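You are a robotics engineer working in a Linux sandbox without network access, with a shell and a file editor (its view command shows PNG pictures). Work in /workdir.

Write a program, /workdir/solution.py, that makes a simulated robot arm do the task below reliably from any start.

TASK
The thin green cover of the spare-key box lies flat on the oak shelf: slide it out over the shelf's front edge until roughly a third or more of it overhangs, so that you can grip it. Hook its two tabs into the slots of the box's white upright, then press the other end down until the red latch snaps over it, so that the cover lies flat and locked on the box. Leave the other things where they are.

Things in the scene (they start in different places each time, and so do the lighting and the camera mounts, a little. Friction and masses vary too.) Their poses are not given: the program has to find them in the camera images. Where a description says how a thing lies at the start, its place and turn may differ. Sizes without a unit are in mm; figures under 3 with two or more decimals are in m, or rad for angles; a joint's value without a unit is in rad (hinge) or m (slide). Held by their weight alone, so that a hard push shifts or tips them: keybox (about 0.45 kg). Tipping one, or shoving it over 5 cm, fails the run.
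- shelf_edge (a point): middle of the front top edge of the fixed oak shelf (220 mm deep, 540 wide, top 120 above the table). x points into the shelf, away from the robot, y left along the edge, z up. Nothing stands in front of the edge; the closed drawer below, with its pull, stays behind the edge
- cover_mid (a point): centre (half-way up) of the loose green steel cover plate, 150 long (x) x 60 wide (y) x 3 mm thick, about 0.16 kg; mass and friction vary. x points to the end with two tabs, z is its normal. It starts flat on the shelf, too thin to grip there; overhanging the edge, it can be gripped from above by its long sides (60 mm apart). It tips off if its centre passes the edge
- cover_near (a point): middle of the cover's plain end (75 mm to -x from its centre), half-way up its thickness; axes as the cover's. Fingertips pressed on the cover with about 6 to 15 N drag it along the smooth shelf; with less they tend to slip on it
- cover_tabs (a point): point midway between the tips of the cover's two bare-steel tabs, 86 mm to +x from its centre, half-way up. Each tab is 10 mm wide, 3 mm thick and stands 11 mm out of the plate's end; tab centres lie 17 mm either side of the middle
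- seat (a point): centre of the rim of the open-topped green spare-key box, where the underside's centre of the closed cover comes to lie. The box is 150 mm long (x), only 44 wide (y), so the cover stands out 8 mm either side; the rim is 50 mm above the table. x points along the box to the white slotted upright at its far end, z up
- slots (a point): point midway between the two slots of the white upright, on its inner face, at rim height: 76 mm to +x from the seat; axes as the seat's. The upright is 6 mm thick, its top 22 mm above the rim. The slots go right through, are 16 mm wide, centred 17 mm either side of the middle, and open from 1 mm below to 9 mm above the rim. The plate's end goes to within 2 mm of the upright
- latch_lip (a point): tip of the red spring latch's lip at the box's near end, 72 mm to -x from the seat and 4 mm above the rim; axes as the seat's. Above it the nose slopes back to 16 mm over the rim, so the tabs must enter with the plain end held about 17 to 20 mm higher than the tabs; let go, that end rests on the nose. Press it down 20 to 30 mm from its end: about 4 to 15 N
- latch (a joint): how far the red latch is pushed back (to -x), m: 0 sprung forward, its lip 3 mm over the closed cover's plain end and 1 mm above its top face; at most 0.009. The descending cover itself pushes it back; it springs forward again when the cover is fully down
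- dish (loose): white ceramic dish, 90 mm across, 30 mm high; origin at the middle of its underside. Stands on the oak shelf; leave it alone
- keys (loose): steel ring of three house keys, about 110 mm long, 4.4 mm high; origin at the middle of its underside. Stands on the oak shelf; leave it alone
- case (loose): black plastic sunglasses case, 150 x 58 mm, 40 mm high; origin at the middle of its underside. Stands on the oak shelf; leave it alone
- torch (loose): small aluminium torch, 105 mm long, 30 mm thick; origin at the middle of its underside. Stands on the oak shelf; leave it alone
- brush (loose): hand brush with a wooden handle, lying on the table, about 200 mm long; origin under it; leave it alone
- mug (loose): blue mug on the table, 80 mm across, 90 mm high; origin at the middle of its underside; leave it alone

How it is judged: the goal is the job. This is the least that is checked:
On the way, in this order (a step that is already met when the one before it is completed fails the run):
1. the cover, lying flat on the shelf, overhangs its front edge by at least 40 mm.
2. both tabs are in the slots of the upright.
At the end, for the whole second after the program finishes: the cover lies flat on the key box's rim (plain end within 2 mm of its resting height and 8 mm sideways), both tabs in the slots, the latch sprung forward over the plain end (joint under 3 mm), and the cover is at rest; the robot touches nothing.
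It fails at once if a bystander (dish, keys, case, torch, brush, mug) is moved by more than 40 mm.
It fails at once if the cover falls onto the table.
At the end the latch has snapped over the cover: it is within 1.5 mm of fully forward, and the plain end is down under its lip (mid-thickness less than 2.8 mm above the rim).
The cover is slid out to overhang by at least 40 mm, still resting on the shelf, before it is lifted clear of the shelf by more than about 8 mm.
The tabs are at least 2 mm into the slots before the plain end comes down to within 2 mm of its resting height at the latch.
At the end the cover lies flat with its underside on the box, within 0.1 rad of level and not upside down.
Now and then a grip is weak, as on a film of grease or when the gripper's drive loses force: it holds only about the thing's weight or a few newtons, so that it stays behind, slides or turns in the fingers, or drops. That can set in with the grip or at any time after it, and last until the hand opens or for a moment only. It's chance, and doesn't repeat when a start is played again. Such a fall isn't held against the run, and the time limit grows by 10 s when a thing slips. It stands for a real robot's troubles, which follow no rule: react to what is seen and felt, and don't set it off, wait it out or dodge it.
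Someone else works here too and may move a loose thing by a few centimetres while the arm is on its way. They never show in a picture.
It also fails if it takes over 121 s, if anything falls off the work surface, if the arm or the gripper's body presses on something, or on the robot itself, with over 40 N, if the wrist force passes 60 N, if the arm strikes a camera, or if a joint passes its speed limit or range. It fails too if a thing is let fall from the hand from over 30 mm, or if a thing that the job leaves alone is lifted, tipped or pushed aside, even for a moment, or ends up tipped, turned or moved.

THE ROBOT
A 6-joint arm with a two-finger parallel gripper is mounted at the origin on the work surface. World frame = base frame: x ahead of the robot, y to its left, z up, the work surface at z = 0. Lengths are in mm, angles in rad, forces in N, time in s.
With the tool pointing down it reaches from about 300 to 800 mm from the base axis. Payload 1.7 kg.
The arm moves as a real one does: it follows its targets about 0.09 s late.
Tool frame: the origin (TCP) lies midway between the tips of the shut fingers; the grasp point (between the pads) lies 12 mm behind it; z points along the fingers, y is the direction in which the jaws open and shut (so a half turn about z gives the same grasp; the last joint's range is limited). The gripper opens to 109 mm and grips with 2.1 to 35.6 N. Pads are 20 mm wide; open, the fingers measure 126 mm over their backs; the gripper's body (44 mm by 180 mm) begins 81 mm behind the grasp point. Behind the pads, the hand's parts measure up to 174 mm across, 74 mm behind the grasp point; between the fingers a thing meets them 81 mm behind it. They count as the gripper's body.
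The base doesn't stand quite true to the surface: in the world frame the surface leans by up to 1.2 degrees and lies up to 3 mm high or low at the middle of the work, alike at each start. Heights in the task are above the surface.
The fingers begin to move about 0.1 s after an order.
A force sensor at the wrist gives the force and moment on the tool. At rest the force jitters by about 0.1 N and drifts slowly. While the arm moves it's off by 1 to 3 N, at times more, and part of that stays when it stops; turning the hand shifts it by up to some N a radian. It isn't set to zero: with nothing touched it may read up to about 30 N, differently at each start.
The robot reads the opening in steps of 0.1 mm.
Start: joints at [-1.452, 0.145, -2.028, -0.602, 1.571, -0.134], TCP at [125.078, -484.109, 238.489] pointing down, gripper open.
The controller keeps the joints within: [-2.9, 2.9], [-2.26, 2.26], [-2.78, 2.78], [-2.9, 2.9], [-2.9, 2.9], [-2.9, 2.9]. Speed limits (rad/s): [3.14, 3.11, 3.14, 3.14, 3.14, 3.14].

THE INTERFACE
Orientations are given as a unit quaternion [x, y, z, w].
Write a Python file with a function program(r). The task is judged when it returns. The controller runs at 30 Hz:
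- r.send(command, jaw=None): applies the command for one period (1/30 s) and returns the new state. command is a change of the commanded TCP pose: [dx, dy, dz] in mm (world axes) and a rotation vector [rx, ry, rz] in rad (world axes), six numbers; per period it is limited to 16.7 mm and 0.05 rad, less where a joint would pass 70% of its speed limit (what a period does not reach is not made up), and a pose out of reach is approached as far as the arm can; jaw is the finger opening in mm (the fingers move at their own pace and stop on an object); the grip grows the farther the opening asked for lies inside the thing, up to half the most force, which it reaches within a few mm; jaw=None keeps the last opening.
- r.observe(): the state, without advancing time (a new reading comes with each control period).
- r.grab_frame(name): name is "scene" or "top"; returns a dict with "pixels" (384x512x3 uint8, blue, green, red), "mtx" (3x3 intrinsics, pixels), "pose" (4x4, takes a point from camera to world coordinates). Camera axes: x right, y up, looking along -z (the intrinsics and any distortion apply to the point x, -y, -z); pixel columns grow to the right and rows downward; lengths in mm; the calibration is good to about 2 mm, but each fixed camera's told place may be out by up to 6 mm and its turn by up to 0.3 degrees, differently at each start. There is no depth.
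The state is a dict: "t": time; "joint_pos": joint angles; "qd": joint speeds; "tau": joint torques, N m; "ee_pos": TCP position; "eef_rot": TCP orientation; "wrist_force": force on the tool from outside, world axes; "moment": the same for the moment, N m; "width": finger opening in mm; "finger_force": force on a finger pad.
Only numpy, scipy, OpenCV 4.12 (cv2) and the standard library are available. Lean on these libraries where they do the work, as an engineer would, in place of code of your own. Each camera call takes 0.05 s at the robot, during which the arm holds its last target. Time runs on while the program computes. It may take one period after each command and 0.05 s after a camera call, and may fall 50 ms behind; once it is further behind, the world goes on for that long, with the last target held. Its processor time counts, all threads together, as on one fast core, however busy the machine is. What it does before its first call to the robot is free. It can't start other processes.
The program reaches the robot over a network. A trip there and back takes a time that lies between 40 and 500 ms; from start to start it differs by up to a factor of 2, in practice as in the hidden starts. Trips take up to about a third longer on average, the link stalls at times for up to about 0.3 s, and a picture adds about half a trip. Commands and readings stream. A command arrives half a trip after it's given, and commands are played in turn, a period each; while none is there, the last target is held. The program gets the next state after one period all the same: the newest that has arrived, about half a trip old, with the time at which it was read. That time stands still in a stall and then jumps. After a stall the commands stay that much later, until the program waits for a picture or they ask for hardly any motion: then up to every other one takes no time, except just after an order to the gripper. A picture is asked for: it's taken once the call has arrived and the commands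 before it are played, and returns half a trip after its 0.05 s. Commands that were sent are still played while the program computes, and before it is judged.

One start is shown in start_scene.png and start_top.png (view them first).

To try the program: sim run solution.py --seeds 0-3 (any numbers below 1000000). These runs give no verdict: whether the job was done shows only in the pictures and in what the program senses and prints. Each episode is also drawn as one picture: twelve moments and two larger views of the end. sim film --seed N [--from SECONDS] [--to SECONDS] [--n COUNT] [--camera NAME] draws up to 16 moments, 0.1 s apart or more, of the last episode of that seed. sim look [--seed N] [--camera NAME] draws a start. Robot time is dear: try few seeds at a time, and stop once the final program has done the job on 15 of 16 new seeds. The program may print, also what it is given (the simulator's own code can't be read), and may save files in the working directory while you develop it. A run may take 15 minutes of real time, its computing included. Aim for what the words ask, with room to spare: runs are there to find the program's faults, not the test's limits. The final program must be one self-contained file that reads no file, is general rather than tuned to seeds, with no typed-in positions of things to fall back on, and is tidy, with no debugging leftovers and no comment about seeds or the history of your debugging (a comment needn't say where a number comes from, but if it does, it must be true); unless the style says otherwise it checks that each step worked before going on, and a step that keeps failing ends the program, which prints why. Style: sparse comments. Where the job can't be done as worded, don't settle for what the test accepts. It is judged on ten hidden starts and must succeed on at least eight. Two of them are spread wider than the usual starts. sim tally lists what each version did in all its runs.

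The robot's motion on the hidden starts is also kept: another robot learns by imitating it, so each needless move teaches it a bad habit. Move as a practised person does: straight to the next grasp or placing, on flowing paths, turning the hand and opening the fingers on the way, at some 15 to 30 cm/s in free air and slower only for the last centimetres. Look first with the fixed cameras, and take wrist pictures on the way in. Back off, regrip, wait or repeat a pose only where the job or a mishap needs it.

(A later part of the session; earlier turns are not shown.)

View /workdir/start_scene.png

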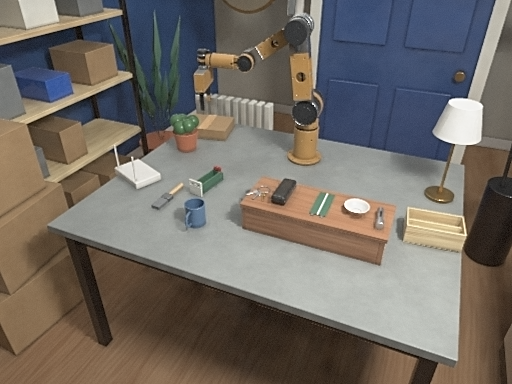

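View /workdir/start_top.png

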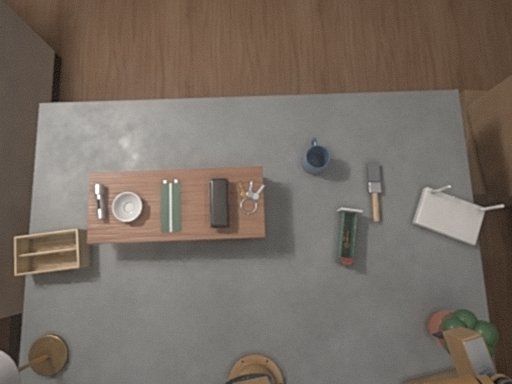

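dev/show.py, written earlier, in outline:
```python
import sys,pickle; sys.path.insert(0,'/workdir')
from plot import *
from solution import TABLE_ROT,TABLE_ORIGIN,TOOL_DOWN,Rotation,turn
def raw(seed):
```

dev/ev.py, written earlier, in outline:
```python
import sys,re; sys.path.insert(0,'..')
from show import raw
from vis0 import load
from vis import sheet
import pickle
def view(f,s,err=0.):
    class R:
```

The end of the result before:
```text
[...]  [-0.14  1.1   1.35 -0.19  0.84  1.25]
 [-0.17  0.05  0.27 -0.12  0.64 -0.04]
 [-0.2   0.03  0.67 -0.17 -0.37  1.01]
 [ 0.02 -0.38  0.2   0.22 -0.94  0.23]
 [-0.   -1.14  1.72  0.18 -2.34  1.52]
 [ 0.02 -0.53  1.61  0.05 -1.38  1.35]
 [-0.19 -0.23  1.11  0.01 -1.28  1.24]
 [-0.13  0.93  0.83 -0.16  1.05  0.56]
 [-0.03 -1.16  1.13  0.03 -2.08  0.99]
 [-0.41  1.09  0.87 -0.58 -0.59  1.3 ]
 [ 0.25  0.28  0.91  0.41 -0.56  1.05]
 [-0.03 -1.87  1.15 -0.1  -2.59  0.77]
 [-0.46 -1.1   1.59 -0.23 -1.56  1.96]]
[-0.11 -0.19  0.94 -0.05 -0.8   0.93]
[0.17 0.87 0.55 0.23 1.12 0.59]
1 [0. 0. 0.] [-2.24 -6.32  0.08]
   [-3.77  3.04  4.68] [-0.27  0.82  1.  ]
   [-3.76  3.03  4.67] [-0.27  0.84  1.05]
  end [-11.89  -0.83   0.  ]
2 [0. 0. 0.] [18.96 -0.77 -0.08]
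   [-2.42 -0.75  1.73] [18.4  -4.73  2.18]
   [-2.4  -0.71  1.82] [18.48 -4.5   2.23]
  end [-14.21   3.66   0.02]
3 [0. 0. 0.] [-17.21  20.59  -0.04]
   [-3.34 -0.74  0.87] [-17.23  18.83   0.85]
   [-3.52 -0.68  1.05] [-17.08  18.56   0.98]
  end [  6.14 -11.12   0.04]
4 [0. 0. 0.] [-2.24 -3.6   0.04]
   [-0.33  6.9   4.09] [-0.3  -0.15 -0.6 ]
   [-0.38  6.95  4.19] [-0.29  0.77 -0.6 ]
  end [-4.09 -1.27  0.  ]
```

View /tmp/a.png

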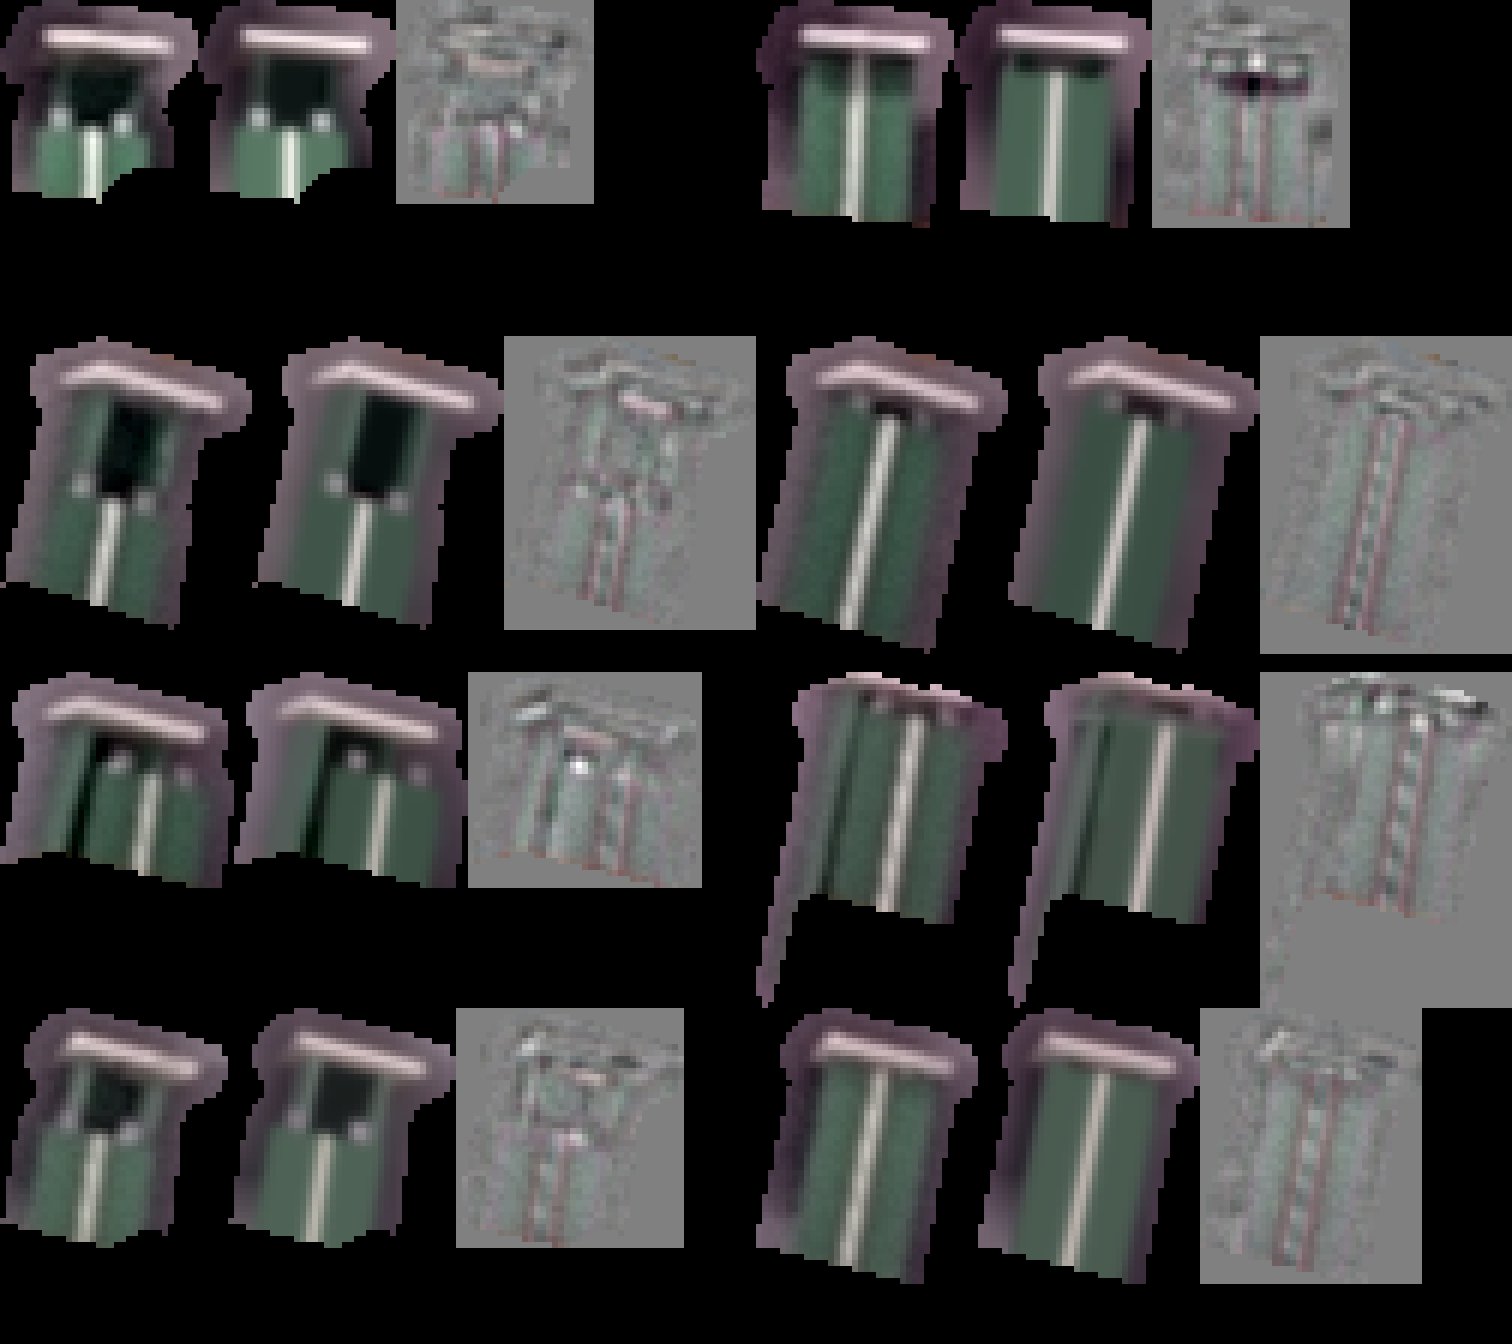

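```bash
cd /workdir/dev; cat > lift.py <<'E'
from show import *
P=[]
for sd in sys.argv[1:]:
    d=load(sd);t=d['t']; i=np.flatnonzero(d['ff']>16)[0]; m=(t>t[i]-.8)&(t<t[i]+8)
    F=d['H'].apply(d['Fw']-d['Fw'][i-12:i-6].mean(0));M=d['H'].apply(d['Mw']-d['Mw'][i-12:i-6].mean(0))
    P+=[(sd+' Fx,Fy,Fz,z/50',t[m],np.c_[F[m].clip(-3,4),d['p'][m,2]/50]),(sd+' M,pitch',t[m],np.c_[M[m].clip(-.45,.4),d['e'][m,1]])]
plot(P,H=190)
E
python3 lift.py 1 2 3 4
```

View /tmp/p.png

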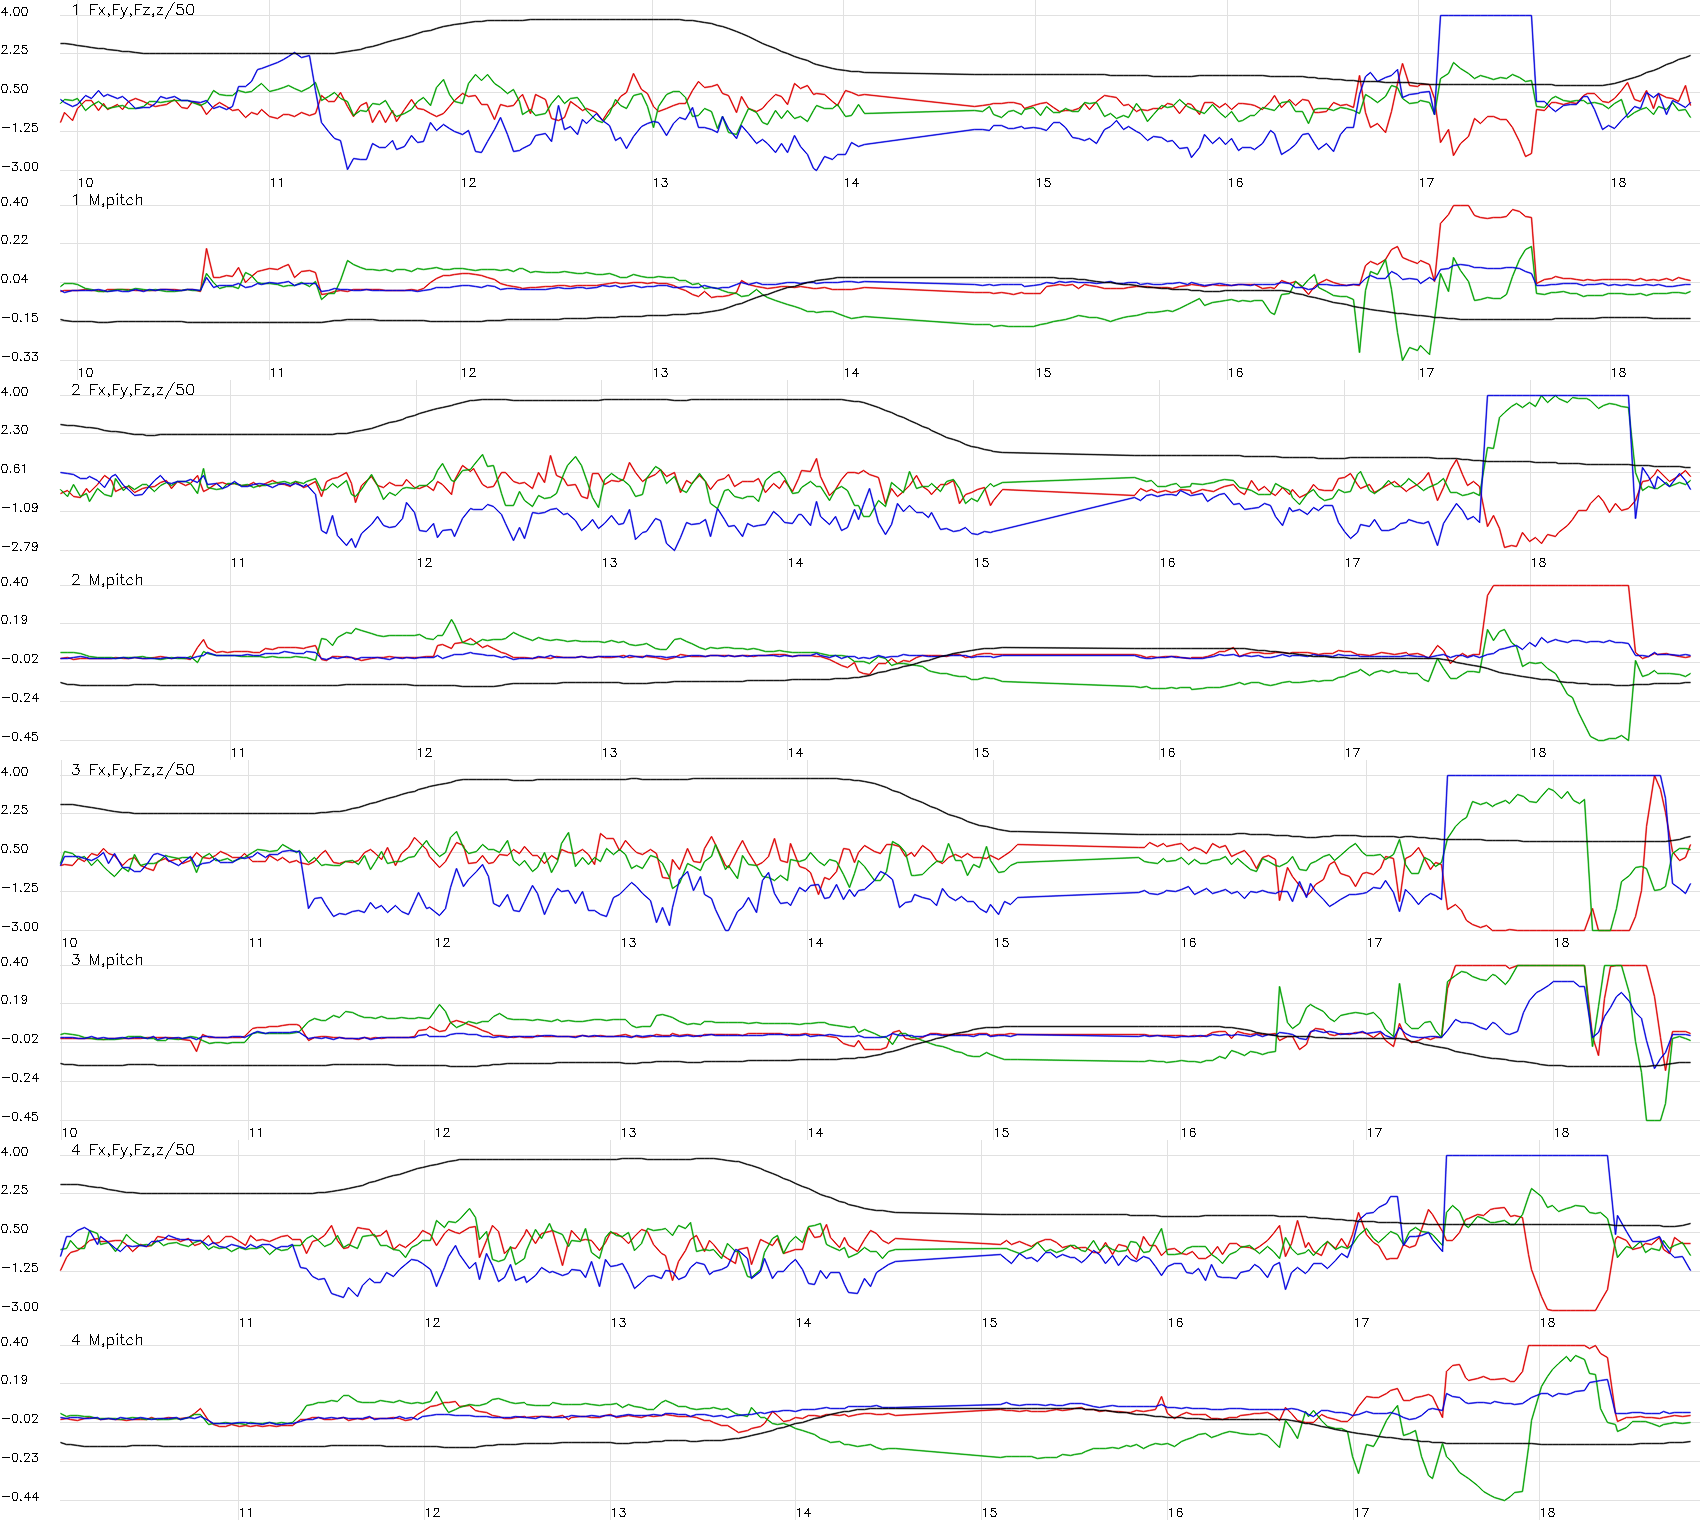

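```bash
cd /workdir/dev; python3 - <<'E'
from show import *
np.set_printoptions(precision=3,suppress=True,linewidth=200)
P=[];K=[]
for sd in '01234':
    d=load(sd);t=d['t']; i=np.flatnonzero(d['ff']>16)[0]; z=d['p'][:,2]
    a=i+np.flatnonzero(z[i:]>z[i]+10)[0]; b=a+np.flatnonzero(z[a:]<85.9)[0]
    My=d['M'][:,1];pit=d['e'][:,1]
    A=np.c_[np.ones(b-a),pit[a:b],d['e'][a:b,0]]; print(sd,np.linalg.lstsq(A,My[a:b],rcond=None)[0])
    m=My+1.1*pit
    r=np.array([np.median(m[k-5:k])-np.median(m[max(a,k-24):k-8]) for k in range(a+12,b)]); print('   ',r.min(),r.max())
    P.append((sd,t[i-10:b],m[i-10:b]-m[i-10]))
    q=np.array([s['joint_pos'] for s in d['L']['s']]); K.append(np.c_[np.hypot(*d['p'][:,:2].T),z,pit*np.cos(d['e'][:,0]-np.arctan2(d['p'][:,1],d['p'][:,0])),q[:,2]]); print('   min q3',q[:,2].min(),K[-1][q[:,2].argmin()])
plot(P,H=170)
K=np.vstack(K)
from scipy.optimize import least_squares
f=lambda x,K:np.hypot(K[:,0]+x[0]*np.sin(K[:,2])-x[4],K[:,1]+x[0]*np.cos(K[:,2])-x[1])-np.sqrt(x[2]**2+x[3]**2+2*x[2]*x[3]*np.cos(K[:,3]+x[5]))
s=least_squares(f,[280,300,400,400,0,0],args=(K,)); print(s.x,np.std(s.fun))
for z,p in[(65,0),(113,-.16),(190,-.16),(295,-.16),(43,-.16),(123,-.16),(230,0)]:
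    r=np.arange(100,600.); e=f(s.x,np.c_[r,r*0+z,r*0+p,r*0-2.78]); print(z,p,r[np.flatnonzero(e<0)[-1]] if (e<0).any() else None)
E
cd ..; for s in $(seq 24 139); do p=$(sim look --seed $s --camera top | awk '{print $2}'); mv $p data/look_top_$s.png;  done; ls data/look* | wc -l
```

View /tmp/p.png

```text
0 [-0.039 -1.798 -0.688]
    -0.06688666151397227 0.0018983327917732606
   min q3 -2.4315771939137285 [445.913 183.686  -0.118  -2.432]
1 [ 0.164 -0.9    0.138]
    -0.03175756764624564 0.03205653609042977
   min q3 -2.5721617113422335 [430.656 114.998  -0.14   -2.572]
2 [ 0.042 -0.741 -0.028]
    -0.0495467520825513 0.04580532973261955
   min q3 -2.5854335784166445 [397.188 190.831  -0.137  -2.585]
3 [-0.013 -0.965  0.048]
    -0.03615987524523416 0.03061604621219159
   min q3 -2.4976703439928905 [426.623 189.959  -0.134  -2.498]
4 [ 0.533 -1.281  0.021]
    -0.041143701316135095 0.020819805463469954
   min q3 -2.433497020302255 [446.096 191.318  -0.131  -2.433]
[244.836 301.149 277.53  373.464 208.865  -0.018] 2.91434861165372
65 0 354.0
113 -0.16 383.0
190 -0.16 313.0
295 -0.16 None
43 -0.16 392.0
123 -0.16 379.0
230 0 None
140
```

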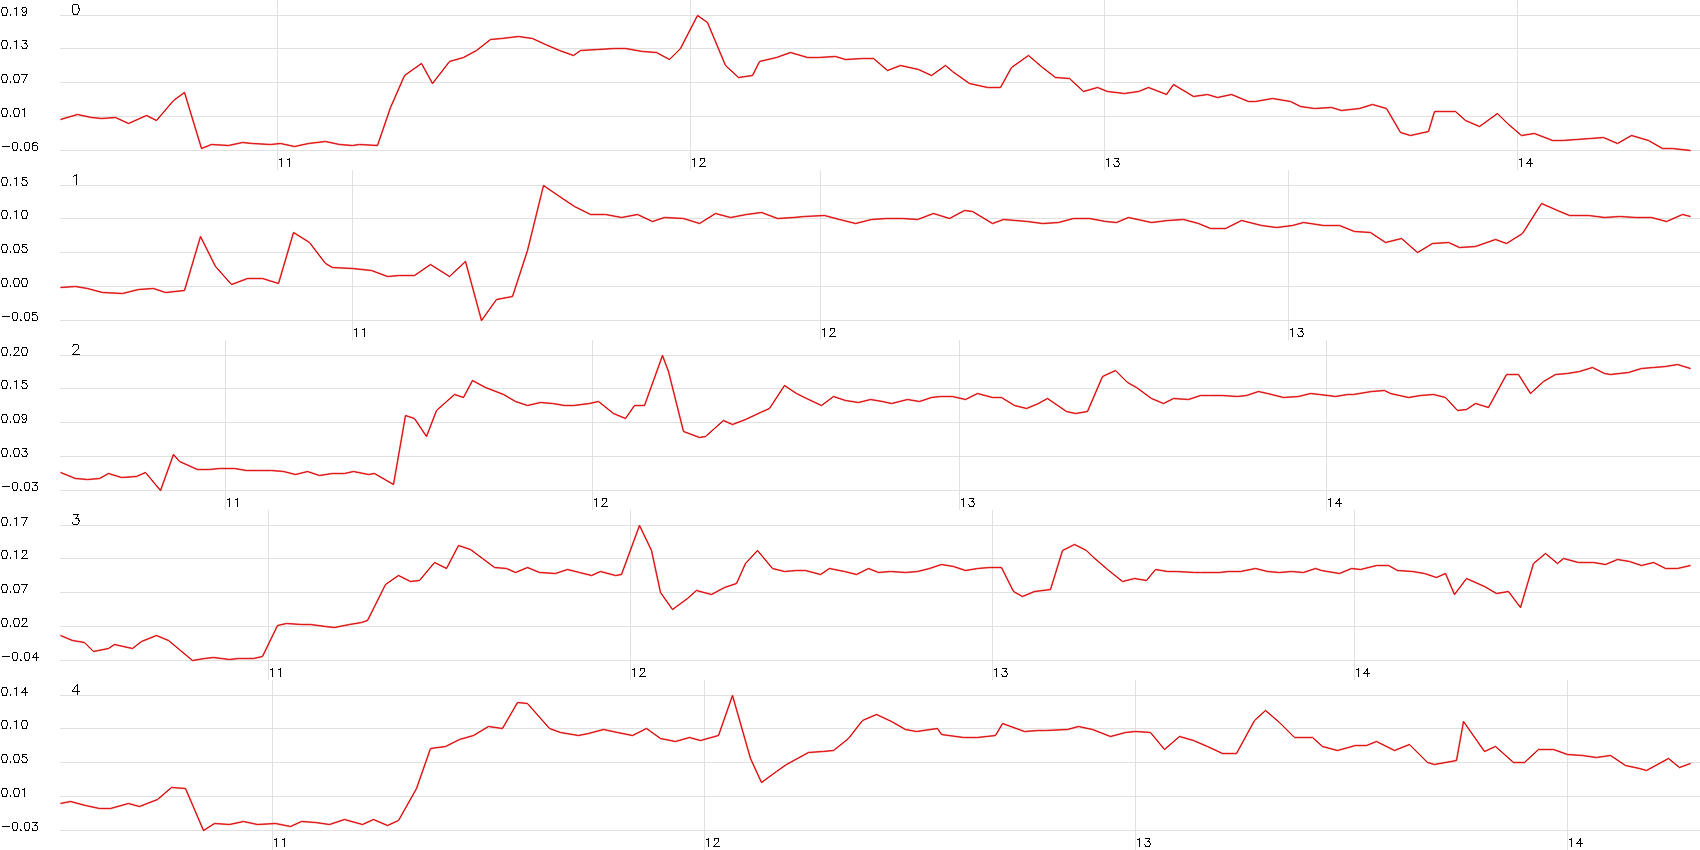

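```bash
cd /workdir/dev; cat > stats.py <<'E'
from ev import *
s0=pickle.load(open('../data/cap0.pkl','rb'))['s']
D=load(); T=np.mean([d['top']['pose'] for d in D],0); T[:3,:3]=Rotation.from_matrix(T[:3,:3]).as_matrix()
rows=[];ims=[]
for sd in range(140):
    f=dict(D[0]['top'],pose=T,pixels=cv2.imread(f'../data/look_top_{sd}.png'))
    a,v=view(f,s0)
    (cs,c),(bs,b)=v.search_all(COVER_PROBES,121.5),v.search_all(BOX_PROBES,RIM)
    c2=v.fit_cover(c,121.5); b2=v.fit_box(b); e=v.shelf_edge(c2)
    ys=np.arange(-420,-150.); g=np.stack(np.meshgrid(ys,[6,10,14,205,210.],[0.]),-1)[:,:,0][...,[1,0,2]]
    px=v.project(place(g,e,120)).astype('f4'); oak=cv2.remap(v.image[...,2]-v.image[...,0],px,None,1).mean(0); yend=ys[np.gradient(oak).argmax()]
    xs=np.arange(-25,25.); g=np.stack(np.meshgrid(xs,np.arange(-150,150.,5),[0.]),-1)[:,:,0]
    px=v.project(place(g,e,120)).astype('f4'); oak=np.median(cv2.remap(v.image[...,2]-v.image[...,0],px,None,1),0); front=xs[np.gradient(oak).argmax()]
    k=place([[-36+x,90,0] for x in(-45,0,30)],b2,0); k=np.array([relative([*p[:2],0],e)[:2] for p in k]); k[:,1]-=yend
    rows.append([sd,cs,bs,*c2,*b2,*relative(c2,e)[[0,2]],front,*k[2],k[0,1],np.hypot(*e[:2])])
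    im=f['pixels'].copy(); cv2.polylines(im,[v.project(place(flat(-36-45,-36+30,-90,90,0),b2,140)).astype('i4')],True,(0,255,255)); ims.append(im[110:300,200:420])
R=np.array(rows); print('sd cs bs cx cy cyaw bx by byaw in skew front hx hy hy2 r'); print(R.min(0),R.mean(0),R.max(0),R.std(0),sep='\n')
o=np.argsort(-np.minimum(R[:,-4]-20,np.maximum(R[:,-3],R[:,-2])))[:12]; print(R[o][:,[0,-4,-3,-2]])
cv2.imwrite('/tmp/a.png',cv2.resize(np.vstack([np.hstack([ims[i] for i in o[j:j+4]]) for j in(0,4,8)]),None,fx=2,fy=2))
E
python3 stats.py
```

View /tmp/a.png

```text
Traceback (most recent call last):
  File "/workdir/dev/stats.py", line 9, in <module>
    c2=v.fit_cover(c,121.5); b2=v.fit_box(b); e=v.shelf_edge(c2)
                                                ~~~~~~~~~~~~^^^^
  File "<string>", line 242, in shelf_edge
ev.Failed: the shelf's edge is not to be seen
```

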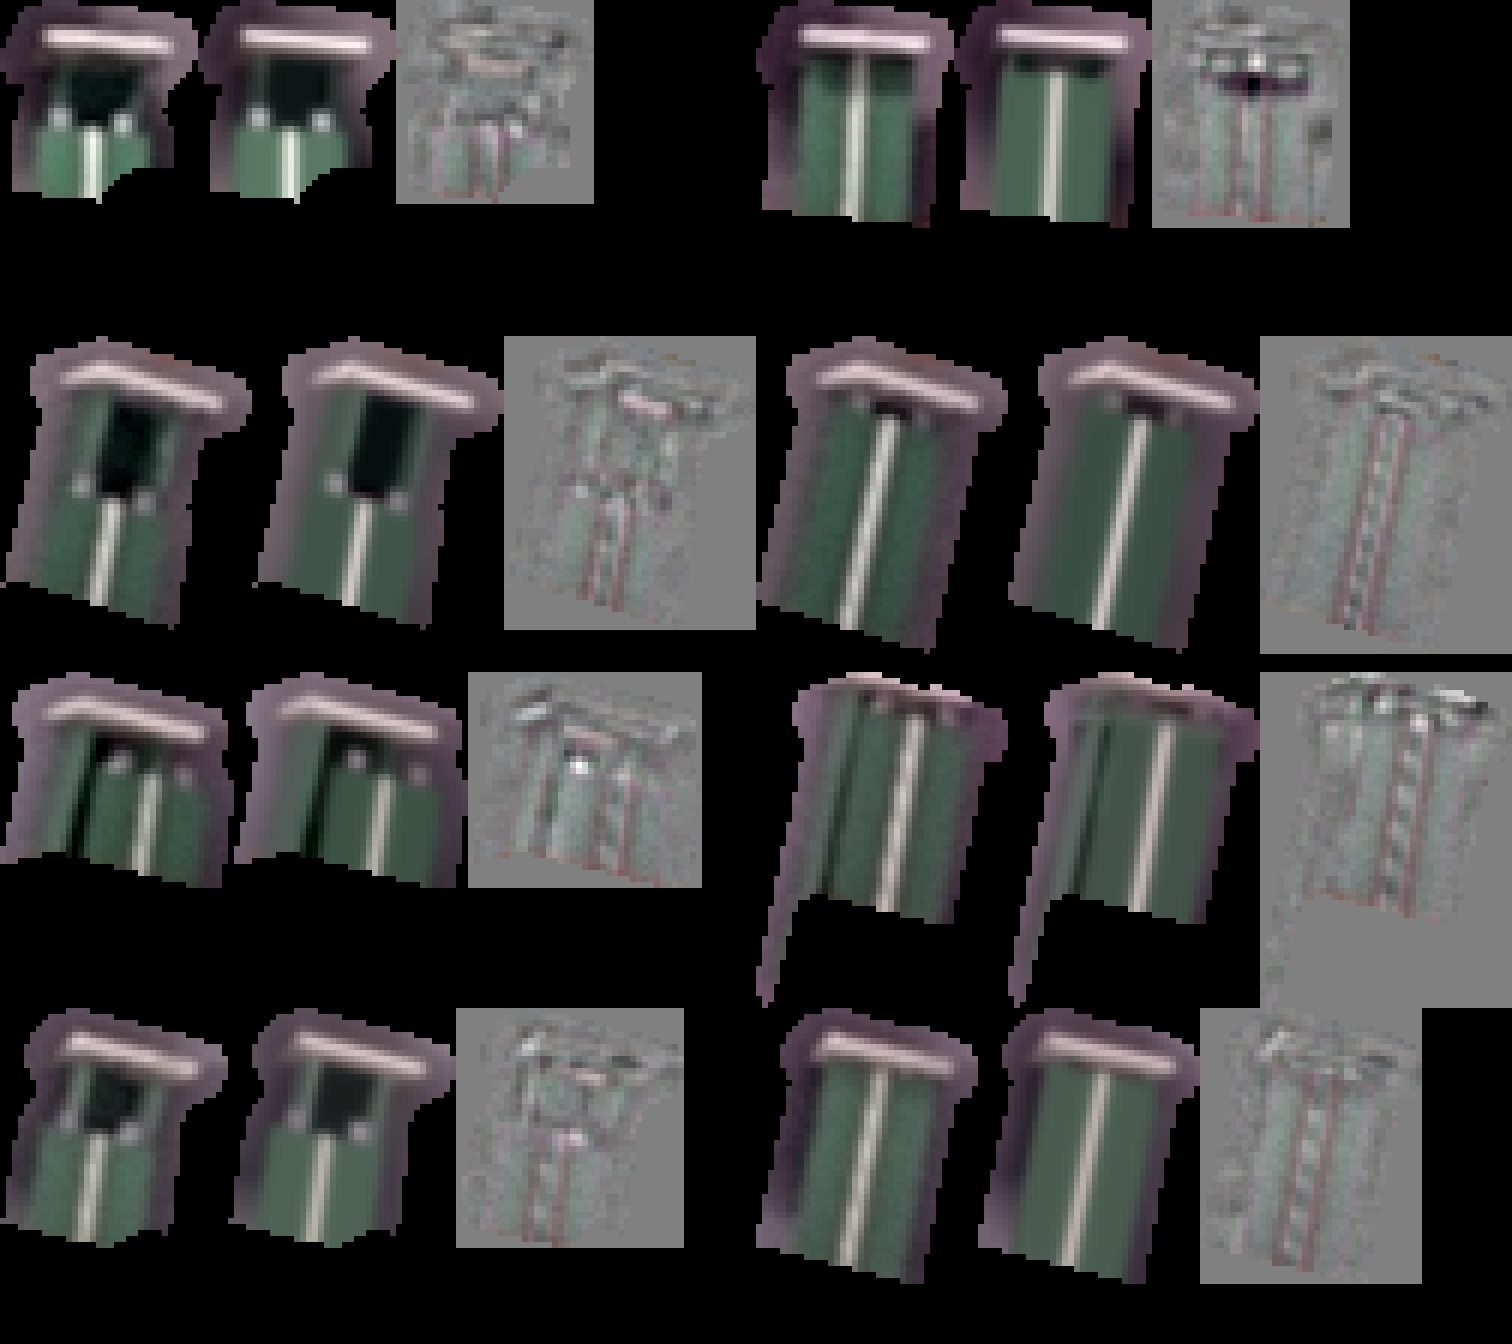

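```bash
cd /workdir/dev; sed -i 's/; e=v.shelf_edge(c2)/\n    try: e=v.shelf_edge(c2)\n    except Failed: print("edge fail",sd,cs,bs,c2); bad.append(f["pixels"]); continue/; s/^rows=\[\];/rows=[];bad=[];/' stats.py; echo "if bad: cv2.imwrite('/tmp/b.png',np.hstack(bad[:4]))" >> stats.py; python3 stats.py
```

View /tmp/b.png

View /tmp/a.png

```text
edge fail 60 0.519730235011472 0.8609619867322701 [ 180.43 -604.01    0.98]
sd cs bs cx cy cyaw bx by byaw in skew front hx hy hy2 r
[   0.      0.74    0.36  479.71   44.29   -0.24  182.11 -666.34   -0.3    87.21   -0.15   -6.   -345.3  -556.05 -628.17  411.53]
[  69.57    0.93    0.85  558.19  176.     -0.    488.3  -271.57   -0.06   97.89   -0.     -0.54   27.08  -87.22  -82.51  495.65]
[139.     1.     0.96 647.19 284.26   0.25 653.78 290.58   1.32 109.68   0.15   5.   228.87 391.36 391.08 581.38]
[ 40.55   0.05   0.12  39.52  52.12   0.1   64.63 145.14   0.18   6.01   0.08   2.52  75.87 144.41 145.94  38.29]
[[120.   110.79 372.1  373.45]
 [ 98.   107.85 368.78 379.67]
 [ 71.   103.31 358.08 361.94]
 [116.    98.1  384.31 391.08]
 [ 50.    97.18 375.7  378.64]
 [ 46.    95.81 379.73 379.07]
 [ 61.    87.23 384.46 382.87]
 [112.    85.11 391.36 386.93]
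 [113.    83.88 375.45 373.24]
 [137.    70.66   2.52  15.64]
 [ 13.    43.73  -3.13  15.57]
 [138.    34.63  15.63  39.21]]
```

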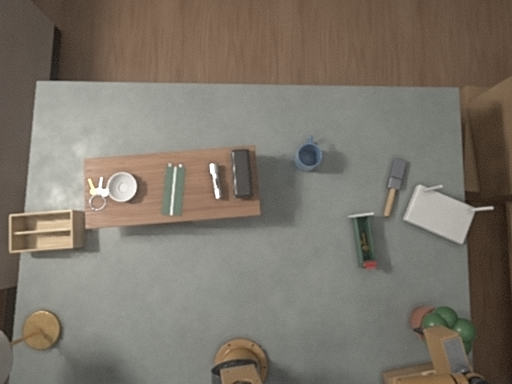

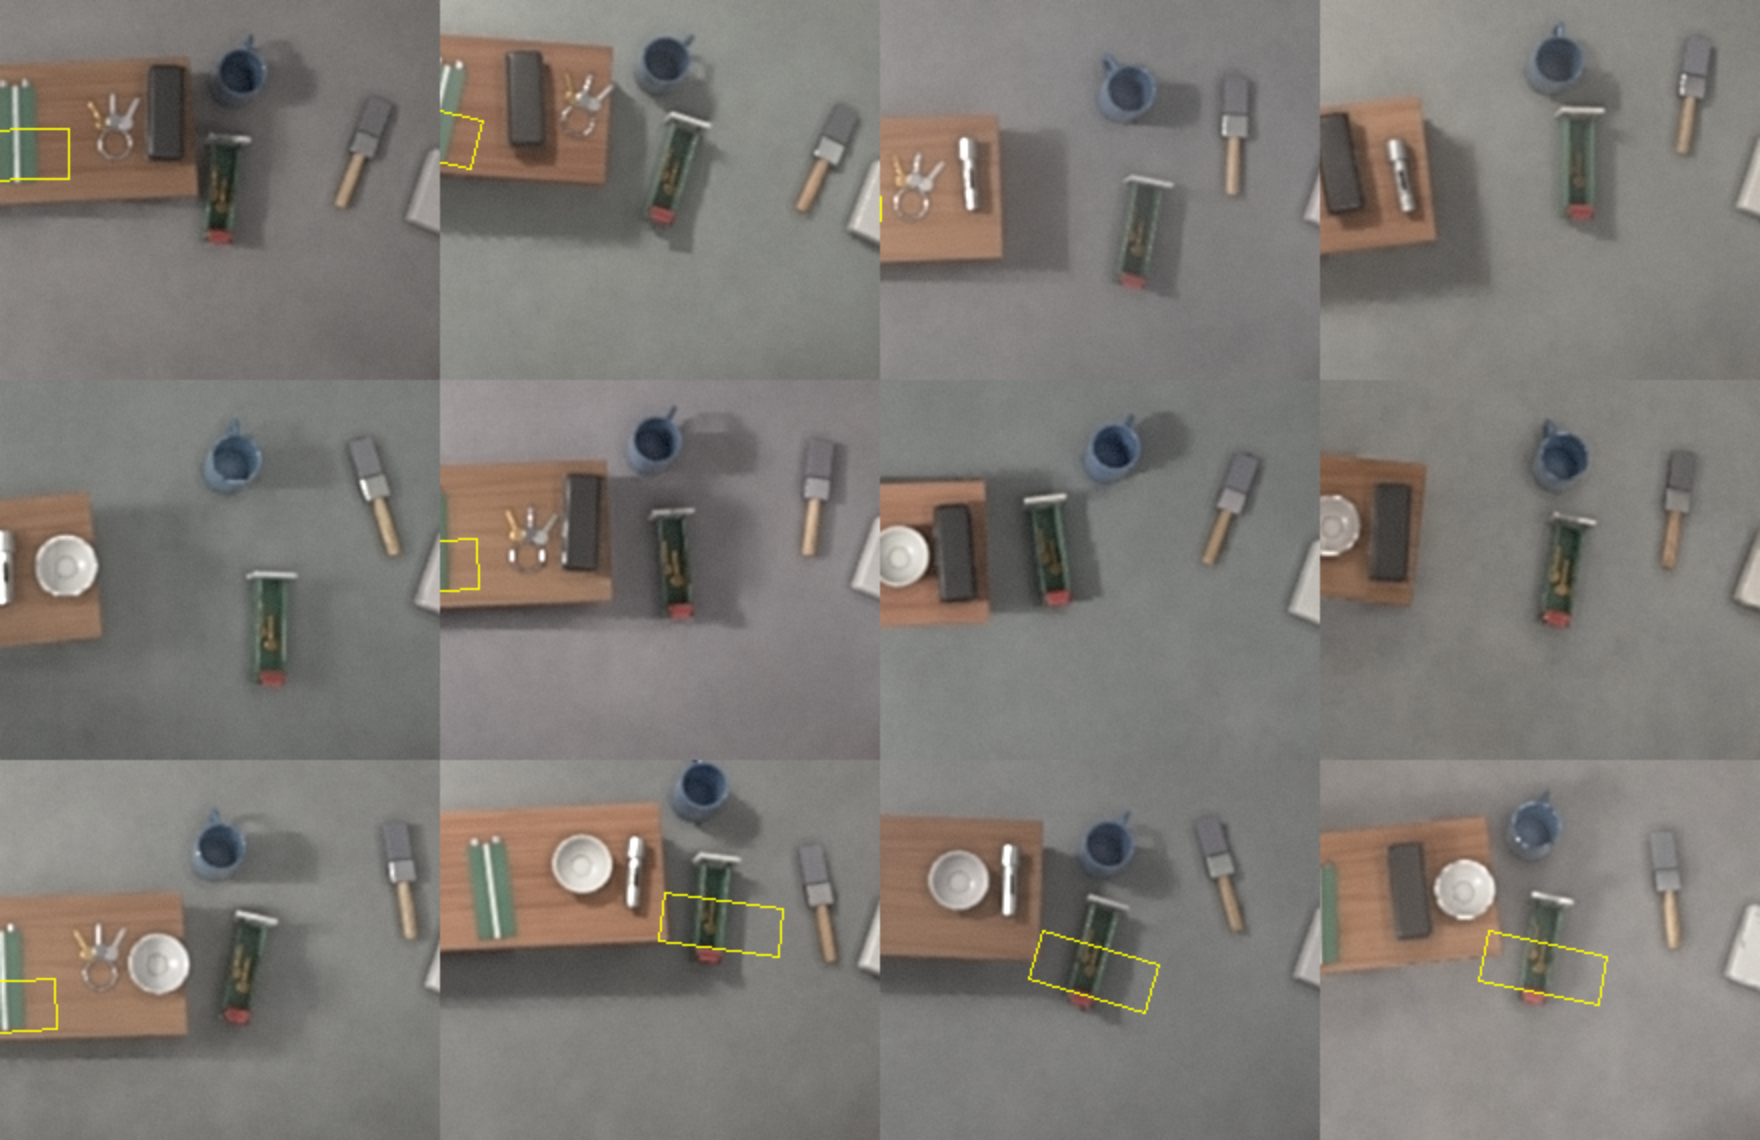

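```bash
cd /workdir/dev; cat > cue.py <<'E'
from ev import *
s0=pickle.load(open('../data/cap0.pkl','rb'))['s']
D=load(); T=np.mean([d['top']['pose'] for d in D],0); T[:3,:3]=Rotation.from_matrix(T[:3,:3]).as_matrix()
ims=[]
for sd in (60,120,98,71,116,50,46,61):
    f=dict(D[0]['top'],pose=T,pixels=cv2.imread(f'../data/look_top_{sd}.png'))
    a,v=view(f,s0); ims.append((v.cues[[2,0,1]].transpose(1,2,0)*255).astype('u1')[100:330,60:460])
cv2.imwrite('/tmp/a.png',np.vstack([np.hstack(ims[:4]),np.hstack(ims[4:])]))
E
python3 cue.py
```

View /tmp/a.png

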